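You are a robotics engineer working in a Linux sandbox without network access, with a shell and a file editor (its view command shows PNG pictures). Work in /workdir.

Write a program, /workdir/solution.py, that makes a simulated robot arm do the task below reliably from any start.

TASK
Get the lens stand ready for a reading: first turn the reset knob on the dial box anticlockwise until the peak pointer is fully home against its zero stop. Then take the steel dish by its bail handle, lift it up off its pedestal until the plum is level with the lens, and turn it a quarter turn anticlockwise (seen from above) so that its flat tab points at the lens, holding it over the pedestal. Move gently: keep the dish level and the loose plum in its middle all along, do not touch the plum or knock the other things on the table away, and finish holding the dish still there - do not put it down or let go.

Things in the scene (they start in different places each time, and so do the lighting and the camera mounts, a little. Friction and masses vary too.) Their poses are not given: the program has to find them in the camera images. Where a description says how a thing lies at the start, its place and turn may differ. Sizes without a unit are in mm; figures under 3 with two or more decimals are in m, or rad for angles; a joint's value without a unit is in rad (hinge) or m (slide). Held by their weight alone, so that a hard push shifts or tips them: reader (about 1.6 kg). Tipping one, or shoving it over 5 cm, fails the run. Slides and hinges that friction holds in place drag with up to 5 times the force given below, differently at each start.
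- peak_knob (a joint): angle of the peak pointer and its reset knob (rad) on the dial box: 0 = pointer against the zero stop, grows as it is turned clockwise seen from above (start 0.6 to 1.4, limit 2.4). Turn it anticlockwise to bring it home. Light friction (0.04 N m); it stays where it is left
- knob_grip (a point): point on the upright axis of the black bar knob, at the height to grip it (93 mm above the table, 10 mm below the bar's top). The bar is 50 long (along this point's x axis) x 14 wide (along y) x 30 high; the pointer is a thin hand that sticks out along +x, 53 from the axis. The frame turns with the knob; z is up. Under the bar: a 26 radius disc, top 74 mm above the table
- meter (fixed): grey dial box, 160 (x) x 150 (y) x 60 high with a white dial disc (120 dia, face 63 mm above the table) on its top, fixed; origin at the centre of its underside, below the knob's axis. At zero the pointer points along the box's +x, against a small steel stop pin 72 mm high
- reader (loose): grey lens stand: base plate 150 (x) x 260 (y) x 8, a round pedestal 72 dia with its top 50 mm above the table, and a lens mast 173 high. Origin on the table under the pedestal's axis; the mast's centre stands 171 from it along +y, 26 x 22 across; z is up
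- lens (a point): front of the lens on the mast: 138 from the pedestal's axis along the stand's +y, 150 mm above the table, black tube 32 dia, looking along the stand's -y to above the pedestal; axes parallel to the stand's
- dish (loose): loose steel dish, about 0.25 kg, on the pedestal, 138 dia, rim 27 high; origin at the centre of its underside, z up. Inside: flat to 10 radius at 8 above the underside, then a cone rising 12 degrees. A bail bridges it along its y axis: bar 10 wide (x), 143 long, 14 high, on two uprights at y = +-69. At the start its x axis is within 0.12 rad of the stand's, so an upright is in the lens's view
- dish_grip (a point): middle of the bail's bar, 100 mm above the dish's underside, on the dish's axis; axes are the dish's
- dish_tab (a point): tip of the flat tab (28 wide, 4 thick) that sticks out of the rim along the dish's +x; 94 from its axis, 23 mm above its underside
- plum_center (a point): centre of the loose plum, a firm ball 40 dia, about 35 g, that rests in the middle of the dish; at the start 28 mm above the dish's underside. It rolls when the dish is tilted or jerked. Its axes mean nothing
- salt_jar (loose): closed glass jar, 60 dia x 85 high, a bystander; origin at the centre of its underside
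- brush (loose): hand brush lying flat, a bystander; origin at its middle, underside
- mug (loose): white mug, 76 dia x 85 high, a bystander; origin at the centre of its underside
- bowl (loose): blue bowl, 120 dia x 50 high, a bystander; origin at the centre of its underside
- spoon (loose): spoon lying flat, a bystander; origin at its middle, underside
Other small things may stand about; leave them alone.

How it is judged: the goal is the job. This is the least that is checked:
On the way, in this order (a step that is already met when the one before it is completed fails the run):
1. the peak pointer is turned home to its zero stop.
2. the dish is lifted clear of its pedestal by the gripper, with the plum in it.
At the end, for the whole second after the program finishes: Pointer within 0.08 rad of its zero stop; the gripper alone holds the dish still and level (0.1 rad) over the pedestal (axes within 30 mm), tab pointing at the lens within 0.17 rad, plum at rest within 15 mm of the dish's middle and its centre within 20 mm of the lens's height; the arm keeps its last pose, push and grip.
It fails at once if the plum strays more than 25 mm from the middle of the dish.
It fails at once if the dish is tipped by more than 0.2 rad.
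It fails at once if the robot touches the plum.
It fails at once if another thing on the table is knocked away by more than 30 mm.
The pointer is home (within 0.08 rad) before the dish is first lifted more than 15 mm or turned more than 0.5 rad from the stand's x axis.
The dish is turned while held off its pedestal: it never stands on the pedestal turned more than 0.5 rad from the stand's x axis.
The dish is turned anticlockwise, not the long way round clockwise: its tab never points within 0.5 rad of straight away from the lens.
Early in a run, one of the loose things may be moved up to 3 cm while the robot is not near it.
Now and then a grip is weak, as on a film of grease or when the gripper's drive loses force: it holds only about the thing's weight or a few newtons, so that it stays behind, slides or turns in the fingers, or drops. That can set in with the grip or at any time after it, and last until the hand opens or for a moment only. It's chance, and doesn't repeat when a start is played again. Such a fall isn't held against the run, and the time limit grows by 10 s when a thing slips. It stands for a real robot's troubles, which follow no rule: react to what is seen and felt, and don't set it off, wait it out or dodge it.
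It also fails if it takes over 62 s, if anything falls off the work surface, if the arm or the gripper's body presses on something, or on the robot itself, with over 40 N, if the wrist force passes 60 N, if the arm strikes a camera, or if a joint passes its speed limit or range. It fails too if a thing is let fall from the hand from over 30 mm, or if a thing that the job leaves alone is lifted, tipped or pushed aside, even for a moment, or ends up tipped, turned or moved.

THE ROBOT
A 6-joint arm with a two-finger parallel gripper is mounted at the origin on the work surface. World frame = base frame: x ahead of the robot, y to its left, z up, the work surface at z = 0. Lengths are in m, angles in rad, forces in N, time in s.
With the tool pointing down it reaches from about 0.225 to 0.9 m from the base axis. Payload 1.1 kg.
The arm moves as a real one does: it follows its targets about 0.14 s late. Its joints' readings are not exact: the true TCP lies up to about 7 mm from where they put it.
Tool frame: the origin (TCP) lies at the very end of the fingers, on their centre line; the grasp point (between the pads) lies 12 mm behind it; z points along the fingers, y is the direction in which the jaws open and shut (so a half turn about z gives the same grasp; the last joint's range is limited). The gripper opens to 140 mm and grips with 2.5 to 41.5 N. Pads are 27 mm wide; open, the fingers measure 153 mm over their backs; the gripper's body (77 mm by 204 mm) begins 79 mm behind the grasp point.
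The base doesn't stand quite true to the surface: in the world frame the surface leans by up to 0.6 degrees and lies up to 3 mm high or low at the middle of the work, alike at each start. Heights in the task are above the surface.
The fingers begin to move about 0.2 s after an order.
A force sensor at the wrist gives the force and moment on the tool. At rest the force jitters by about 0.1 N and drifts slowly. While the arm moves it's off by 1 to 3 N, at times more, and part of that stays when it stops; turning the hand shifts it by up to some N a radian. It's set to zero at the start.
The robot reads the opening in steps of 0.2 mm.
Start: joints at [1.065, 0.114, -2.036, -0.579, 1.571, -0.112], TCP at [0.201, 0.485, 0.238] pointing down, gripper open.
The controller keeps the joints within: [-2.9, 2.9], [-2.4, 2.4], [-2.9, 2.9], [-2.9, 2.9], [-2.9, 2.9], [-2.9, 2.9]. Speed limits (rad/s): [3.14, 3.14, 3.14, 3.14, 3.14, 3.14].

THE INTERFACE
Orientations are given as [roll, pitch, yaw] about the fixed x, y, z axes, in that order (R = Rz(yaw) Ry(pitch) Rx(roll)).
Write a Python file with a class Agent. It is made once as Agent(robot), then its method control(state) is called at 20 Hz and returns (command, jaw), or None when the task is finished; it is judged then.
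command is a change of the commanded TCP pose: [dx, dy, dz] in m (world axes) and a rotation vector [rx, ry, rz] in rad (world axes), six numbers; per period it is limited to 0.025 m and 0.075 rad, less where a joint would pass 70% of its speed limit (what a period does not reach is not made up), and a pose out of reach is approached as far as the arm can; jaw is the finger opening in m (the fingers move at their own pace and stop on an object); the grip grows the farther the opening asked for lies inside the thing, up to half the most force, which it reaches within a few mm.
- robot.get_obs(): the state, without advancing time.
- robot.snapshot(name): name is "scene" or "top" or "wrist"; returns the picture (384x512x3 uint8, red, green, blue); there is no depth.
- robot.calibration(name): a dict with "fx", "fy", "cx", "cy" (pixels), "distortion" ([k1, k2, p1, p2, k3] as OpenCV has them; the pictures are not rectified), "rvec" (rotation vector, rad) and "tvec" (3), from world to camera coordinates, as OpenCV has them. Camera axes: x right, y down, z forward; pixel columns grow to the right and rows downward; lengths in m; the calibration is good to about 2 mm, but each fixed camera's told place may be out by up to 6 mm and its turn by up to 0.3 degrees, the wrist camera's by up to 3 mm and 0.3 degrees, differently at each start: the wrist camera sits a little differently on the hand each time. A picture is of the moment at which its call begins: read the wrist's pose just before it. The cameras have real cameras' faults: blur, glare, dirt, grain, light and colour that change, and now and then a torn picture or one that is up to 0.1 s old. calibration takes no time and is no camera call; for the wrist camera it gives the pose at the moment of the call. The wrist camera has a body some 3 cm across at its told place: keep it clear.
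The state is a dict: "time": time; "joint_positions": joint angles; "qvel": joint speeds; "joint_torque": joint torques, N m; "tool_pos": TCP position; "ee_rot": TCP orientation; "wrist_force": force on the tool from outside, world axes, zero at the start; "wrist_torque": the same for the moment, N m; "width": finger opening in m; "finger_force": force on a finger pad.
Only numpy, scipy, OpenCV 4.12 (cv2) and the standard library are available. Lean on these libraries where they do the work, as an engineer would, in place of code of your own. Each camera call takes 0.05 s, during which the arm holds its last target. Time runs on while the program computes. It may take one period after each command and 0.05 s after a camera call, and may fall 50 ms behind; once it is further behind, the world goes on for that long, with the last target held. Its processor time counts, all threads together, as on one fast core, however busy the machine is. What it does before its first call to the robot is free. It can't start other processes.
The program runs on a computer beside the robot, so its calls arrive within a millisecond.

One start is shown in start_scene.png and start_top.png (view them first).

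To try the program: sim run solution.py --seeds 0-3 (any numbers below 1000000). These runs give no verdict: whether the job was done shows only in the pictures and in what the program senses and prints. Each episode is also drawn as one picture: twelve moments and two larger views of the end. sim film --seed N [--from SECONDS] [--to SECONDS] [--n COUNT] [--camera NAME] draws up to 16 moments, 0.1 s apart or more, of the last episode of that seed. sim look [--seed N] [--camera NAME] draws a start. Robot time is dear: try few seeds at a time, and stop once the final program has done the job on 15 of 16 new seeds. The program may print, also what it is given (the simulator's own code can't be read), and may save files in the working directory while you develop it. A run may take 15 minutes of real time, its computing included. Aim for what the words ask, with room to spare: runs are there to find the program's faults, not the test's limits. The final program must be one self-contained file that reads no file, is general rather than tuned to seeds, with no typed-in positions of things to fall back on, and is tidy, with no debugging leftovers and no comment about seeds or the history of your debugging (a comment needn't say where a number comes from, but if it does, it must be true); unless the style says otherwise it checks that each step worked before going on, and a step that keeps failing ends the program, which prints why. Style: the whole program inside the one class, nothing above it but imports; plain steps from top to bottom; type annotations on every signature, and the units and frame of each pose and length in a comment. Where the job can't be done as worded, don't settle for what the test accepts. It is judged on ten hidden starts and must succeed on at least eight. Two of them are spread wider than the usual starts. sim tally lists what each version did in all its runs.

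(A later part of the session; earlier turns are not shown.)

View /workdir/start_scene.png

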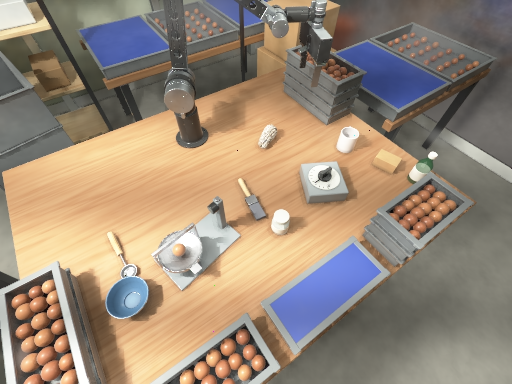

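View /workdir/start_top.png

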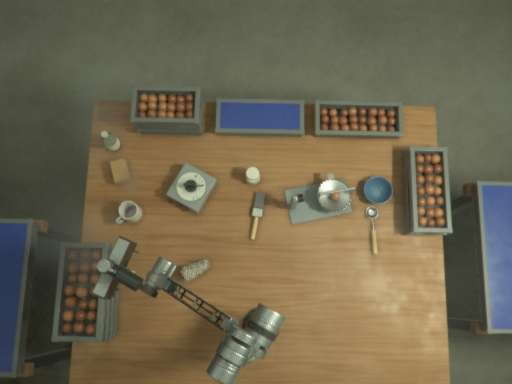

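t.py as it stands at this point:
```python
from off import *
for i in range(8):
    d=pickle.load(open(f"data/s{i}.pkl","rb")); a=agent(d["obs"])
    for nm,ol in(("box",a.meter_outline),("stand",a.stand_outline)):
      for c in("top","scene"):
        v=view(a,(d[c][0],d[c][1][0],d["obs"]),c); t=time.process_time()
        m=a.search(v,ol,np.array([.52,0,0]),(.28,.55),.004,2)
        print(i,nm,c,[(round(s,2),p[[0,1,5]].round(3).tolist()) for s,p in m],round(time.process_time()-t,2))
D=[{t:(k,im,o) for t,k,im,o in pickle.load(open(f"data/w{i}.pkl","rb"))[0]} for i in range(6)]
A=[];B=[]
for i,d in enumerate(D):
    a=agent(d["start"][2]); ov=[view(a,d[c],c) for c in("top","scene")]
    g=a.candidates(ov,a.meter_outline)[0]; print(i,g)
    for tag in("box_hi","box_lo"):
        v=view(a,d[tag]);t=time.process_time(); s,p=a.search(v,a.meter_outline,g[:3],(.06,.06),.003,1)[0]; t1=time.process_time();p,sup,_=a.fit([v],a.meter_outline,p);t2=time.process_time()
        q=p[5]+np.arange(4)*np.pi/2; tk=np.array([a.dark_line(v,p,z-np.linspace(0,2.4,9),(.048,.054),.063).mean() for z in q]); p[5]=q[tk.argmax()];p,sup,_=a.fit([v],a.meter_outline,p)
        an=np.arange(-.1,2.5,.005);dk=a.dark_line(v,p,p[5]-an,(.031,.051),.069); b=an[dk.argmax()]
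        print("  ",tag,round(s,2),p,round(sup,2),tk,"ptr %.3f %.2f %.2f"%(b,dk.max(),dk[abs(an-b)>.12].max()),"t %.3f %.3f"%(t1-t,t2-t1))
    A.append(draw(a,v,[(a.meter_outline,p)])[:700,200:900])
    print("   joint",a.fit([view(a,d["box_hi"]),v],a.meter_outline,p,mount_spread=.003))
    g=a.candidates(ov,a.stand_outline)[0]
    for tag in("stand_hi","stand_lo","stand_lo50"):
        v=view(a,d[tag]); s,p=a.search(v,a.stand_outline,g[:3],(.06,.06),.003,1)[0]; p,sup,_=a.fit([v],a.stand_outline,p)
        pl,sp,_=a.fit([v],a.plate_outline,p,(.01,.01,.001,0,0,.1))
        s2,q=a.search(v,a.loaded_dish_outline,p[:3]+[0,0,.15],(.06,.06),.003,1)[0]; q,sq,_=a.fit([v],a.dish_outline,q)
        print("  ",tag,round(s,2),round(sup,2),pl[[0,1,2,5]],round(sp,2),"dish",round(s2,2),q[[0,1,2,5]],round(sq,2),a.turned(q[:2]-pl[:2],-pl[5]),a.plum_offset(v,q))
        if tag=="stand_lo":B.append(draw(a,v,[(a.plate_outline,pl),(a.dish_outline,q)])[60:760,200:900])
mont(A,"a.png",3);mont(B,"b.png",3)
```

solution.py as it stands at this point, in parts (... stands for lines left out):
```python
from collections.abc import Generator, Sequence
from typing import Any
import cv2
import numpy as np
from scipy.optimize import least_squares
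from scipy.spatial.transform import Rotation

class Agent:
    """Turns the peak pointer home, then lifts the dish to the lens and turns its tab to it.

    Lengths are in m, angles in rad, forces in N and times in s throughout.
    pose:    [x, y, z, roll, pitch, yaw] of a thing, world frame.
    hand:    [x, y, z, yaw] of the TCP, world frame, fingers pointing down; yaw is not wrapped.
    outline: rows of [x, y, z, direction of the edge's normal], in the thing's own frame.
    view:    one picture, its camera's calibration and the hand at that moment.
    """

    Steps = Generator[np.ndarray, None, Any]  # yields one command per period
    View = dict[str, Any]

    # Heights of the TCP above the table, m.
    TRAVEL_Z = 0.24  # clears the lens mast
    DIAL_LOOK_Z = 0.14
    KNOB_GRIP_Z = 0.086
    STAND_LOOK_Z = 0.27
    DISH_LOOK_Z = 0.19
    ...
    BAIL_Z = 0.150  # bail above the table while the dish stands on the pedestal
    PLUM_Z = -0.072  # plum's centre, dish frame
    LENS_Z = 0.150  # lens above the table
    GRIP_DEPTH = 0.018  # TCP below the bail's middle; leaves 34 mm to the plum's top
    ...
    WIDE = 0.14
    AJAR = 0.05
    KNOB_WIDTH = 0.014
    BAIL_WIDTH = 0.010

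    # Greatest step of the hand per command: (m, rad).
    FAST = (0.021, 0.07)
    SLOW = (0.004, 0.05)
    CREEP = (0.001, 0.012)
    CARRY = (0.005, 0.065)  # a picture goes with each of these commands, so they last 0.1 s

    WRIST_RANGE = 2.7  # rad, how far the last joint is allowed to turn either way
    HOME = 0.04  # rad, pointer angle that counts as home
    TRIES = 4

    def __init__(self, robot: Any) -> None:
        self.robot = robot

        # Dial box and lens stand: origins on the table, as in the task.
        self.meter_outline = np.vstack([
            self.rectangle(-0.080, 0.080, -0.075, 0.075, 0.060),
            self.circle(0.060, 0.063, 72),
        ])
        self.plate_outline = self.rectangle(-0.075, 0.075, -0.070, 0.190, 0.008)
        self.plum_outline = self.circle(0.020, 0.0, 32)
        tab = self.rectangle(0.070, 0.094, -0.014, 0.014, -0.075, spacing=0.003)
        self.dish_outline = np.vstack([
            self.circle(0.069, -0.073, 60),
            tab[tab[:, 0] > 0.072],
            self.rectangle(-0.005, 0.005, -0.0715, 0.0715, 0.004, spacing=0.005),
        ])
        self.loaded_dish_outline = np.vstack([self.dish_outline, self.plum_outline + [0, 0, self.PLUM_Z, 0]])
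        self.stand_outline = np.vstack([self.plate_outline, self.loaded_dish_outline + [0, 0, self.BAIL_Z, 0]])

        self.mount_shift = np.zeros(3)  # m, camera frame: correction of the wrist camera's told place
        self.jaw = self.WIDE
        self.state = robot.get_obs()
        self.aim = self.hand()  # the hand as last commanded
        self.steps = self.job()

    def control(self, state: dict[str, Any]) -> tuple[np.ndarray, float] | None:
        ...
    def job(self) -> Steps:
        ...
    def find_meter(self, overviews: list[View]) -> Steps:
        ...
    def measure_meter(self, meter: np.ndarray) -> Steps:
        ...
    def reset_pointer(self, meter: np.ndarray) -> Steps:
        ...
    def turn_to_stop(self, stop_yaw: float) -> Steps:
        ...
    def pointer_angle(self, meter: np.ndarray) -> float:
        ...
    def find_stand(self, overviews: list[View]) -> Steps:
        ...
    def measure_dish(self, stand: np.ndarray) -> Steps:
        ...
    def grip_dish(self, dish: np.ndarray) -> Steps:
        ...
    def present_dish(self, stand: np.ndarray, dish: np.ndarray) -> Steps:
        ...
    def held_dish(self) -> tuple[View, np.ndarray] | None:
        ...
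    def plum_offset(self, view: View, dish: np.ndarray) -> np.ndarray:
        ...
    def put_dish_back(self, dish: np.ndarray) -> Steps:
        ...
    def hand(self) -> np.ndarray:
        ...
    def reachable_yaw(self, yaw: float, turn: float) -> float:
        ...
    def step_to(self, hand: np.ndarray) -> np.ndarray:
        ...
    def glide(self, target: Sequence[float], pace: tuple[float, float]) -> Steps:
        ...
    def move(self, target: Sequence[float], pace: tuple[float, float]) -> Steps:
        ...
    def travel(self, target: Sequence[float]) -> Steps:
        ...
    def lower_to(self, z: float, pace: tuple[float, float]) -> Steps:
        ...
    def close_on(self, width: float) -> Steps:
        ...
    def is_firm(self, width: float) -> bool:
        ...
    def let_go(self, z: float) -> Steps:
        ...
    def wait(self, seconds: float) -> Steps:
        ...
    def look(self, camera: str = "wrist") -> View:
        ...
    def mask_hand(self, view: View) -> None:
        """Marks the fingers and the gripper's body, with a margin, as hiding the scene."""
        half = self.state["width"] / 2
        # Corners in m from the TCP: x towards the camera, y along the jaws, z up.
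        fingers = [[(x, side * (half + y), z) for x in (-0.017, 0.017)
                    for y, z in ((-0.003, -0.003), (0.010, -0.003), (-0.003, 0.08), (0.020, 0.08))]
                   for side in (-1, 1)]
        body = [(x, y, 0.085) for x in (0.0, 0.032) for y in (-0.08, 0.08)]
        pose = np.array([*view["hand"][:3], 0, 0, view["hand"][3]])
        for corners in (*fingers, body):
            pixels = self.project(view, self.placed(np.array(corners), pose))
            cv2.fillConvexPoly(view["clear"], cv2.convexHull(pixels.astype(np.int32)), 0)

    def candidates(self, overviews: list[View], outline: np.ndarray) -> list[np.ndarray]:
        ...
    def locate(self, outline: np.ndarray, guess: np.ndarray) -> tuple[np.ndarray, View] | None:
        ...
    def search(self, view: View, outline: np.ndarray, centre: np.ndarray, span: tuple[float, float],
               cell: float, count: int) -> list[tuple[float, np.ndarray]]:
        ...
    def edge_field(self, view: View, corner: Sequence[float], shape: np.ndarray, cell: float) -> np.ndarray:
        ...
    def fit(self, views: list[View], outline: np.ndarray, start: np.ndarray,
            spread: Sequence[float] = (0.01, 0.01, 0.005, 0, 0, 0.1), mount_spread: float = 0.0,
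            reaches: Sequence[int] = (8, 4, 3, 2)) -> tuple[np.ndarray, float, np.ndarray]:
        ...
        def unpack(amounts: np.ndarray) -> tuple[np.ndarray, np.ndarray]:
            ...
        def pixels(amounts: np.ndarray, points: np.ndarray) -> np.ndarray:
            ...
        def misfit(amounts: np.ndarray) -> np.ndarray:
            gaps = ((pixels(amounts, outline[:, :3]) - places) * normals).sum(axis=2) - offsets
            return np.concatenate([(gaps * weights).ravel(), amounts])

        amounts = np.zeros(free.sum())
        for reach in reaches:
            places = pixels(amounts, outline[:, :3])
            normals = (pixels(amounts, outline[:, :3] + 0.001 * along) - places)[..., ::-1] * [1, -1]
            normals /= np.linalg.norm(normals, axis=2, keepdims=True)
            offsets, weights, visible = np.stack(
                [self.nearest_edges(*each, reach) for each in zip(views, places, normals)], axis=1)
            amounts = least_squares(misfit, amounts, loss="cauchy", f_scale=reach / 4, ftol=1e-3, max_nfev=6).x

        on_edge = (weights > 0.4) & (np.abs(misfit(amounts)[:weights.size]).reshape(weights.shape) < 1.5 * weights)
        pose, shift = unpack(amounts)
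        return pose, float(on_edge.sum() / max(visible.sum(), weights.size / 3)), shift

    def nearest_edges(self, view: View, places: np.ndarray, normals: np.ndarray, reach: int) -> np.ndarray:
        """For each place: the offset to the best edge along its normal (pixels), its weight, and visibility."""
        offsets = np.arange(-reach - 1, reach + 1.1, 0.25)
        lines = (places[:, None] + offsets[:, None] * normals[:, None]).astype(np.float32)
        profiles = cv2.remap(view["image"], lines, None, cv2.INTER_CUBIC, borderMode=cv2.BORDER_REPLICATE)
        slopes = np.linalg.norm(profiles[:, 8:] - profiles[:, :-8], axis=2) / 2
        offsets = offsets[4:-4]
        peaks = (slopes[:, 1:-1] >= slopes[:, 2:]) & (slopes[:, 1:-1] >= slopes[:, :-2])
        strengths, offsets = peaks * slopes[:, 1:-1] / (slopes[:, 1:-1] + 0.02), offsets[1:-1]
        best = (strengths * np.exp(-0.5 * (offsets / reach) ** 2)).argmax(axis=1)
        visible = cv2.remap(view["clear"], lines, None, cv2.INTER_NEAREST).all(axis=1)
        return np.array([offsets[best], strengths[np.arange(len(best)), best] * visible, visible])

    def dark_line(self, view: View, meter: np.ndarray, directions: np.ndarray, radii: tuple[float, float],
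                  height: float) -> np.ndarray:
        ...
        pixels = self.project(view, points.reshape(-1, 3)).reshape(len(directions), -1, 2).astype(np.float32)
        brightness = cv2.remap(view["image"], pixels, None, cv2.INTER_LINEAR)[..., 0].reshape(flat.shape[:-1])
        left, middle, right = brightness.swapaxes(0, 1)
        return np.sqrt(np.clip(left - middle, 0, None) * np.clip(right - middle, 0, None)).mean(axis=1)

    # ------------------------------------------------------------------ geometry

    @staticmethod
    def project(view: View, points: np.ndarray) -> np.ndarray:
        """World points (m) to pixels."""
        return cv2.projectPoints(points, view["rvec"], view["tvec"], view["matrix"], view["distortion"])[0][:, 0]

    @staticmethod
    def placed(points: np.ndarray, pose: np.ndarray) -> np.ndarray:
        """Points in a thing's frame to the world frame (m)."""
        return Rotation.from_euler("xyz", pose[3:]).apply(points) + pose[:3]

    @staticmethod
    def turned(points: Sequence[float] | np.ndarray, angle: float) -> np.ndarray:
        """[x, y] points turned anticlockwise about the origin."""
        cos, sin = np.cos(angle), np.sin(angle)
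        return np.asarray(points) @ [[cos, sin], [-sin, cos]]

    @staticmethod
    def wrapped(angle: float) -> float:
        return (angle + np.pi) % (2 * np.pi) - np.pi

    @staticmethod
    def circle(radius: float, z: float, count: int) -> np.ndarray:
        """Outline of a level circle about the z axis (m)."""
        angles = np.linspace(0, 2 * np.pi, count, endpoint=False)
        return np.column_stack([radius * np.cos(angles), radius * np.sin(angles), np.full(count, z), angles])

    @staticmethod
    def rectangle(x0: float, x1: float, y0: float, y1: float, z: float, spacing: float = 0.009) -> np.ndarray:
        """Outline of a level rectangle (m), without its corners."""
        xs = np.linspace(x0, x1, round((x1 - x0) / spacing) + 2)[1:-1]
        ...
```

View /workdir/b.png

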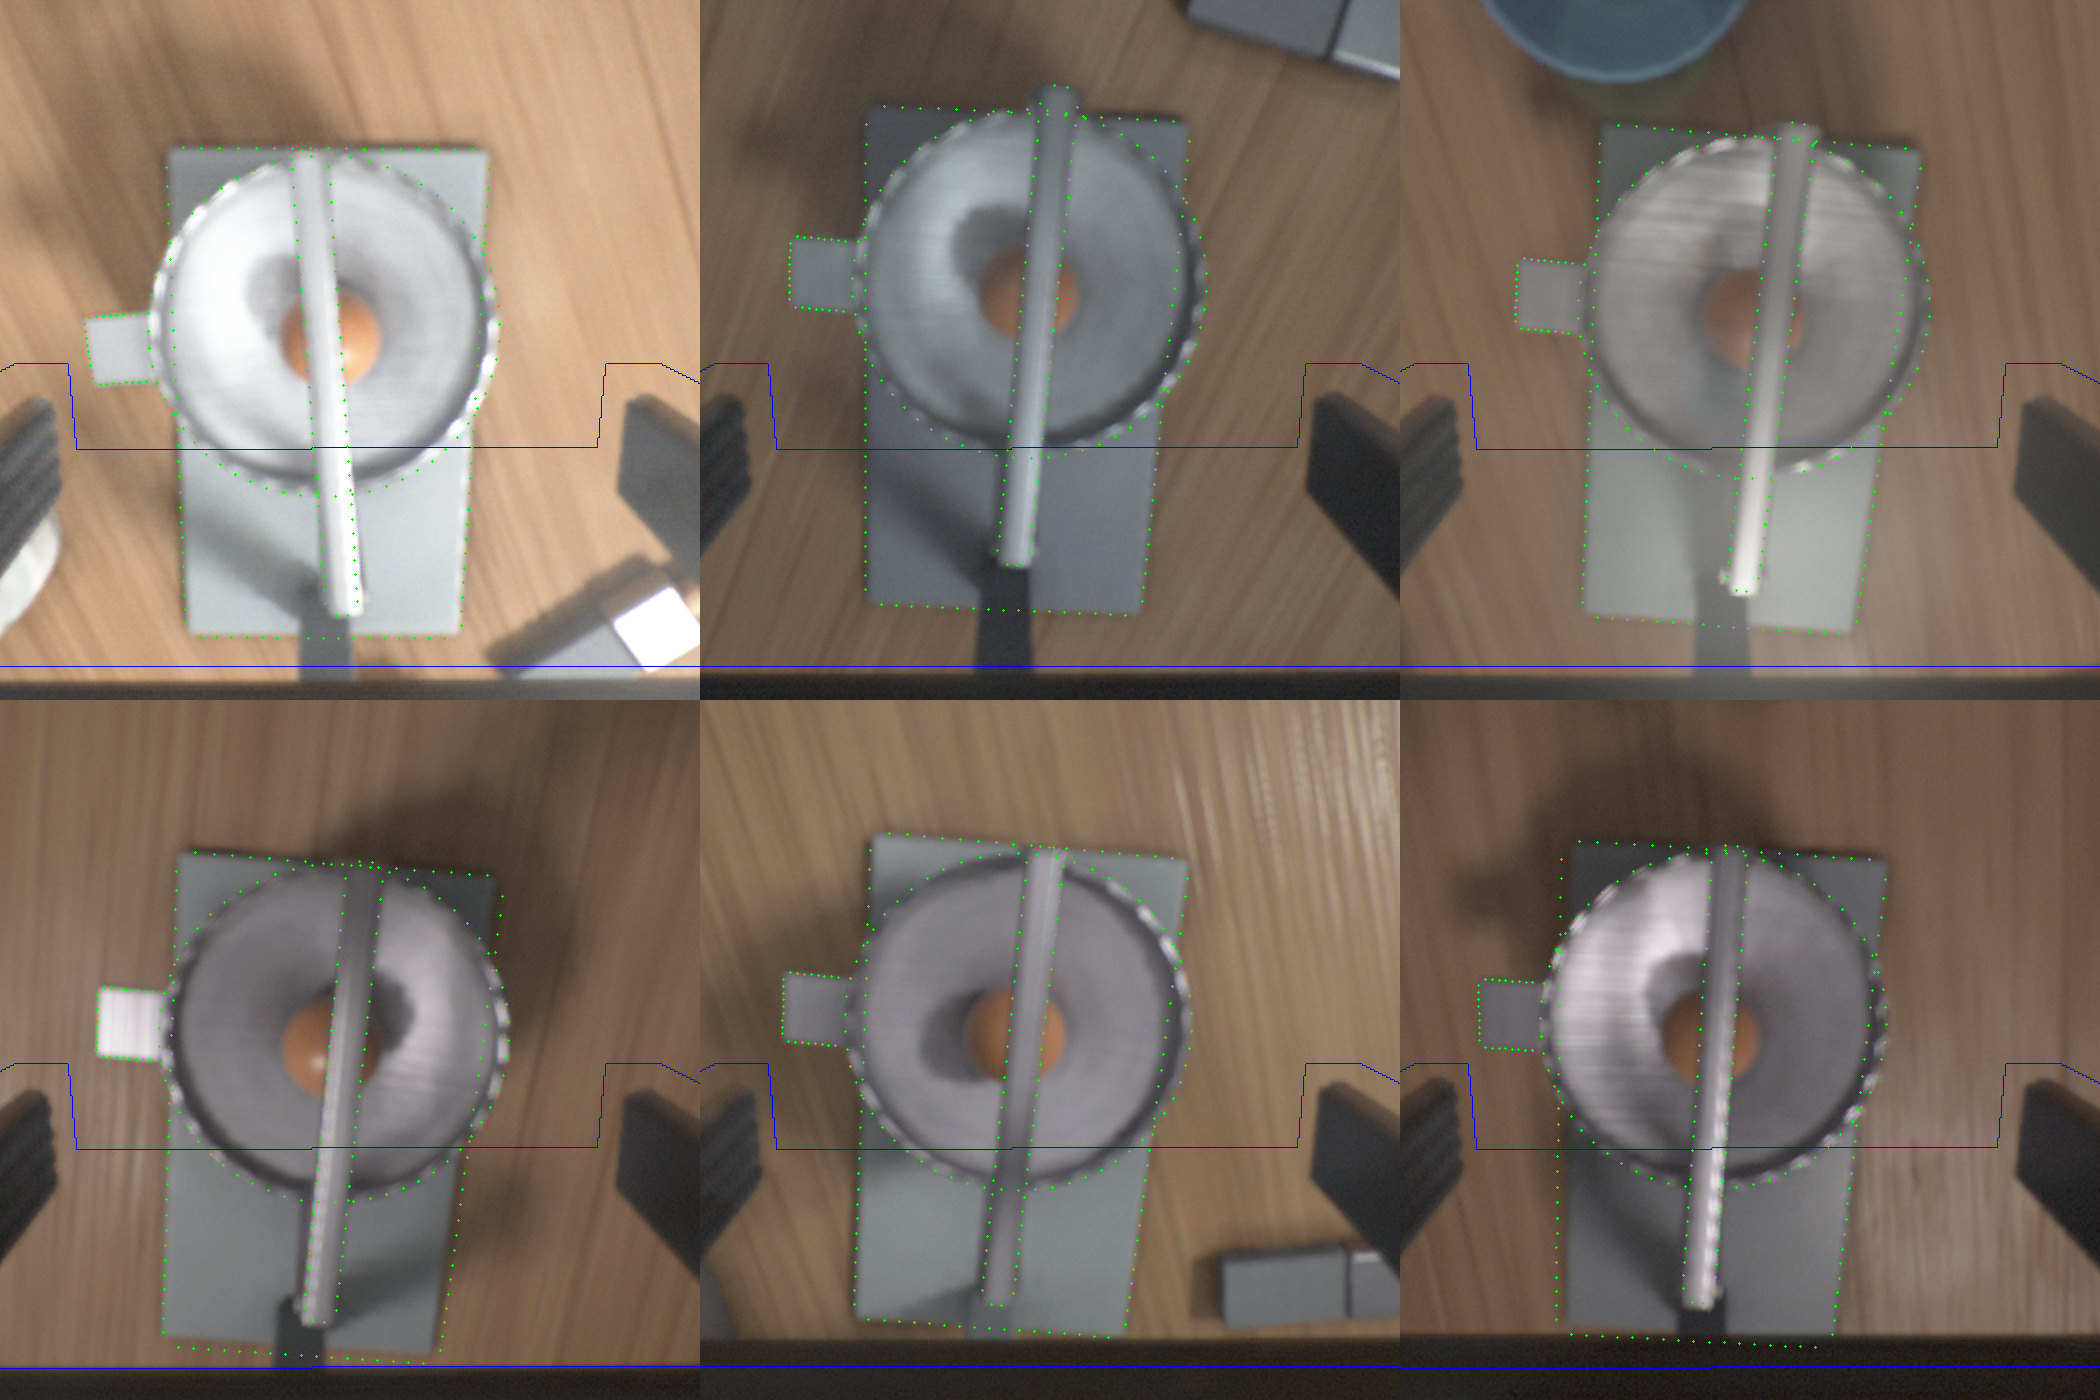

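```bash
cd /workdir; python3 - <<'E'
s=open("solution.py").read()
def rep(a,b):
    global s
    assert s.count(a)==1,(s.count(a),a); s=s.replace(a,b)
rep("""    outline: rows of [x, y, z, direction of the edge's normal], in the thing's own frame.
""","""    outline: rows of [x, y, z, direction of the outward normal, *kind of edge], in the thing's own frame.
""")
rep("""    WRIST_RANGE =""","""    # Kinds of edge: how (brightness, warmth) change on crossing it outwards.
    DARKER = (-1.0, 0.0)
    WARMER = (0.0, 1.0)
    COOLER = (0.0, -1.0)
    ANY = (0.0, 0.0)

    WRIST_RANGE =""")
a=s.index("        self.meter_outline = np.vstack");b=s.index("        self.mount_shift = np.zeros")
s=s[:a]+"""        self.meter_outline = np.vstack([
            self.rectangle(-0.080, 0.080, -0.075, 0.075, 0.060, 0.009, self.WARMER),
            self.circle(0.060, 0.063, 72, self.DARKER),
        ])
        self.plate_outline = self.rectangle(-0.075, 0.075, -0.070, 0.190, 0.008, 0.009, self.WARMER)
        self.plum_outline = self.circle(0.020, 0.0, 32, self.COOLER)
        tab = self.rectangle(0.070, 0.094, -0.014, 0.014, -0.075, 0.003, self.WARMER)
        self.dish_outline = np.vstack([
            self.circle(0.069, -0.073, 60, self.WARMER),
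            tab[tab[:, 0] > 0.072],
            self.rectangle(-0.005, 0.005, -0.0715, 0.0715, 0.004, 0.005, self.ANY),
        ])
        self.loaded_dish_outline = np.vstack([self.dish_outline, self.raised(self.plum_outline, self.PLUM_Z)])
        self.stand_outline = np.vstack([self.plate_outline, self.raised(self.loaded_dish_outline, self.BAIL_Z)])

"""+s[b:]
a=s.index("    @staticmethod\n    def circle")
s=s[:a]+'''    @staticmethod
    def raised(outline: np.ndarray, height: float) -> np.ndarray:
        """The outline moved up by height (m)."""
        return outline + [0, 0, height, 0, 0, 0]

    @staticmethod
    def circle(radius: float, z: float, count: int, kind: tuple[float, float]) -> np.ndarray:
        """Outline of a level circle about the z axis (m)."""
        angles = np.linspace(0, 2 * np.pi, count, endpoint=False)
        return np.array([(radius * np.cos(angle), radius * np.sin(angle), z, angle, *kind) for angle in angles])

    @staticmethod
    def rectangle(x0: float, x1: float, y0: float, y1: float, z: float, spacing: float,
                  kind: tuple[float, float]) -> np.ndarray:
        """Outline of a level rectangle (m), without its corners."""
        xs = np.linspace(x0, x1, round((x1 - x0) / spacing) + 2)[1:-1]
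        ys = np.linspace(y0, y1, round((y1 - y0) / spacing) + 2)[1:-1]
        return np.array([(x, y, z, normal, *kind) for x, normal in ((x0, np.pi), (x1, 0.0)) for y in ys]
                        + [(x, y, z, normal, *kind) for y, normal in ((y0, -np.pi / 2), (y1, np.pi / 2)) for x in xs])
'''
rep("""pixels = self.project(view, self.placed(np.array(corners), pose))""","""pixels = self.project({**view, "distortion": None}, self.placed(np.array(corners), pose))""")
rep("[..., ::-1] * [1, -1]","[..., ::-1] * [-1, 1]")
rep("self.nearest_edges(*each, reach)","self.nearest_edges(*each, outline[:, 4:], reach)")
rep("normals: np.ndarray, reach: int) -> np.ndarray:","normals: np.ndarray, kinds: np.ndarray,\n                      reach: int) -> np.ndarray:")
rep("""        slopes = np.linalg.norm(profiles[:, 8:] - profiles[:, :-8], axis=2) / 2
""","""        changes = (profiles[:, 8:] - profiles[:, :-8]) / 2
        slopes = np.where(kinds.any(axis=1)[:, None], np.einsum("psc,pc->ps", changes, kinds).clip(0),
                          np.linalg.norm(changes, axis=2))
""")
rep("(slopes[:, 1:-1] + 0.02)","(slopes[:, 1:-1] + 0.03)")
open("solution.py","w").write(s)
E
sed -i 's/^for i in range(8):/for i in range(0):/' t.py; python3 t.py
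```

View /workdir/b.png

```text
0 [ 0.6     0.18    0.      0.      0.     -2.8623]
   box_hi 0.8 [0.5975 0.1782 0.0065 0.     0.     0.2872] 0.89 [0.0001 0.0001 0.0592 0.    ] ptr 1.045 0.28 0.04 t 0.028 0.013
   box_lo 0.61 [ 0.5982  0.1789 -0.0016  0.      0.      0.2735] 0.74 [0.0001 0.     0.1181 0.0024] ptr 1.040 0.41 0.08 t 0.028 0.013
   joint (array([0.5985, 0.1777, 0.0051, 0.    , 0.    , 0.2815]), 0.821917808219178, array([-0.0005,  0.0012,  0.    ]))
   stand_hi 0.48 0.42 [ 0.523  -0.1542  0.006  -0.3992] 0.75 dish 0.55 [ 0.5256 -0.153   0.1569 -0.3103] 0.61 [0.0019 0.0021] [-0.0014  0.0008]
   stand_lo 0.4 0.47 [ 0.5225 -0.1556  0.0045 -0.3994] 0.67 dish 0.45 [ 0.5253 -0.1542  0.1547 -0.3227] 0.7 [0.002  0.0023] [-0.0016  0.0018]
   stand_lo50 0.33 0.49 [ 0.5226 -0.1557  0.0042 -0.4006] 0.72 dish 0.38 [ 0.5254 -0.1542  0.1541 -0.319 ] 0.65 [0.002  0.0025] [-0.0022  0.0018]
1 [ 0.58   -0.14    0.      0.      0.     -0.2094]
   box_hi 0.91 [ 0.5736 -0.139   0.0015  0.      0.      6.0857] 0.99 [0.0004 0.0001 0.17   0.0001] ptr 0.895 0.23 0.07 t 0.027 0.011
   box_lo 0.71 [ 0.5769 -0.139   0.0008  0.      0.     -0.2007] 0.95 [0.2266 0.0033 0.0008 0.0004] ptr 0.910 0.31 0.09 t 0.028 0.012
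   joint (array([ 0.5752, -0.142 ,  0.0007,  0.    ,  0.    , -0.1975]), 0.9759036144578314, array([-0.0029,  0.0016,  0.    ]))
   stand_hi 0.56 0.61 [0.5712 0.1677 0.0013 0.3472] 0.73 dish 0.49 [0.568  0.1681 0.1524 0.3049] 0.62 [-0.0028  0.0014] [ 0.0013 -0.0006]
   stand_lo 0.43 0.58 [0.5718 0.1668 0.0018 0.3478] 0.61 dish 0.46 [0.5686 0.1668 0.1525 0.3038] 0.67 [-0.0029  0.0011] [ 0.0008 -0.0004]
   stand_lo50 0.37 0.55 [0.5715 0.1671 0.0013 0.3466] 0.58 dish 0.42 [0.5687 0.167  0.152  0.3054] 0.72 [-0.0027  0.0009] [ 0.0008 -0.0003]
2 [0.484  0.176  0.     0.     0.     2.3038]
   box_hi 0.8 [0.4735 0.171  0.0012 0.     0.     5.4346] 0.99 [0.0004 0.0001 0.1159 0.    ] ptr 1.135 0.18 0.06 t 0.029 0.012
   box_lo 0.57 [ 0.4742  0.1734 -0.0012  0.      0.      5.4335] 0.99 [0.0007 0.0004 0.2052 0.    ] ptr 1.145 0.30 0.10 t 0.029 0.011
   joint (array([ 0.476 ,  0.1715, -0.0005,  0.    ,  0.    ,  5.4349]), 0.9862385321100917, array([0.0005, 0.0027, 0.    ]))
   stand_hi 0.56 0.63 [ 0.5473 -0.2851  0.0019 -0.3417] 0.75 dish 0.5 [ 0.5486 -0.2846  0.1539 -0.359 ] 0.62 [0.0011 0.001 ] [0.0003 0.0001]
   stand_lo 0.47 0.6 [ 0.5478 -0.2856  0.0018 -0.3406] 0.6 dish 0.49 [ 0.5492 -0.2854  0.1519 -0.3627] 0.62 [0.0013 0.0007] [-0.      0.0004]
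   stand_lo50 0.42 0.61 [ 0.5478 -0.2859  0.0018 -0.3408] 0.57 dish 0.46 [ 0.5492 -0.2854  0.1517 -0.3648] 0.62 [0.0012 0.0009] [0.0001 0.0006]
3 [ 0.48   -0.336   0.      0.      0.      2.9322]
   box_hi 0.84 [ 0.4734 -0.336   0.0064  0.      0.     -0.2854] 0.77 [0.0785 0.0006 0.0009 0.0002] ptr 1.125 0.26 0.10 t 0.027 0.012
   box_lo 0.56 [ 0.4748 -0.3378  0.0051  0.      0.      6.0214] 0.94 [0.0005 0.0008 0.2235 0.0002] ptr 1.120 0.36 0.10 t 0.028 0.012
   joint (array([ 0.4727, -0.3384,  0.005 ,  0.    ,  0.    ,  6.0187]), 0.9004524886877828, array([-0.002 , -0.0006,  0.    ]))
   stand_hi 0.48 0.57 [0.4676 0.3129 0.0058 0.0513] 0.73 dish 0.52 [0.4659 0.3123 0.1569 0.0307] 0.6 [-0.0017 -0.0006] [-0.      0.0006]
   stand_lo 0.39 0.55 [0.4673 0.3127 0.0036 0.0517] 0.69 dish 0.43 [0.4655 0.3096 0.1545 0.0488] 0.69 [-0.002 -0.003] [0.0002 0.003 ]
   stand_lo50 0.34 0.57 [0.4674 0.3128 0.0035 0.0489] 0.7 dish 0.39 [ 0.4643  0.3141  0.1571 -0.0134] 0.44 [-0.003   0.0015] [ 0.0013 -0.0019]
4 [ 0.508   0.208   0.      0.      0.     -3.0718]
   box_hi 0.89 [ 0.515   0.2099 -0.0025  0.      0.      0.0703] 0.99 [0.0003 0.     0.1408 0.0004] ptr 1.325 0.28 0.06 t 0.027 0.011
   box_lo 0.58 [ 0.5153  0.2095 -0.0007  0.      0.      0.0624] 0.85 [0.2203 0.0014 0.     0.    ] ptr 1.315 0.39 0.10 t 0.028 0.013
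   joint (array([ 0.5149,  0.2092, -0.0022,  0.    ,  0.    ,  0.0692]), 0.9662447257383966, array([-0.0006, -0.0001,  0.    ]))
   stand_hi 0.58 0.58 [ 0.5936 -0.1588  0.0015 -0.3466] 0.77 dish 0.56 [ 0.5951 -0.1558  0.1535 -0.381 ] 0.69 [0.0004 0.0033] [0.0003 0.0005]
   stand_lo 0.47 0.58 [ 0.5932 -0.1603  0.     -0.3465] 0.65 dish 0.48 [ 0.5945 -0.1577  0.1514 -0.3667] 0.66 [0.0003 0.0028] [0.0012 0.0009]
   stand_lo50 0.43 0.59 [ 0.5934 -0.1603  0.0011 -0.3466] 0.65 dish 0.46 [ 0.5945 -0.1578  0.1515 -0.3671] 0.65 [0.0002 0.0027] [0.0014 0.0007]
5 [ 0.504  -0.332   0.      0.      0.     -0.2094]
   box_hi 0.83 [ 0.5031 -0.3346  0.0049  0.      0.      5.9983] 0.73 [0.0007 0.0002 0.0377 0.0015] ptr 0.960 0.18 0.10 t 0.028 0.012
   box_lo 0.64 [ 0.5031 -0.3376  0.0026  0.      0.     -0.2634] 0.81 [0.2107 0.0005 0.0007 0.0008] ptr 0.980 0.45 0.10 t 0.028 0.011
   joint (array([ 0.5008, -0.3365,  0.004 ,  0.    ,  0.    , -0.2711]), 0.7631578947368421, array([-0.0013, -0.0024,  0.    ]))
   stand_hi 0.53 0.53 [ 0.5498  0.2468 -0.0011 -0.188 ] 0.76 dish 0.54 [ 0.5533  0.2468  0.151  -0.1962] 0.69 [0.0035 0.0006] [0.0014 0.0025]
   stand_lo 0.41 0.52 [ 0.55    0.2467 -0.001  -0.1832] 0.67 dish 0.45 [ 0.5538  0.2466  0.1489 -0.2011] 0.7 [0.0037 0.0006] [0.0014 0.0029]
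   stand_lo50 0.4 0.53 [ 0.5502  0.2466 -0.0011 -0.1864] 0.62 dish 0.47 [ 0.5538  0.2467  0.1489 -0.2023] 0.71 [0.0036 0.0007] [0.001  0.0028]
```

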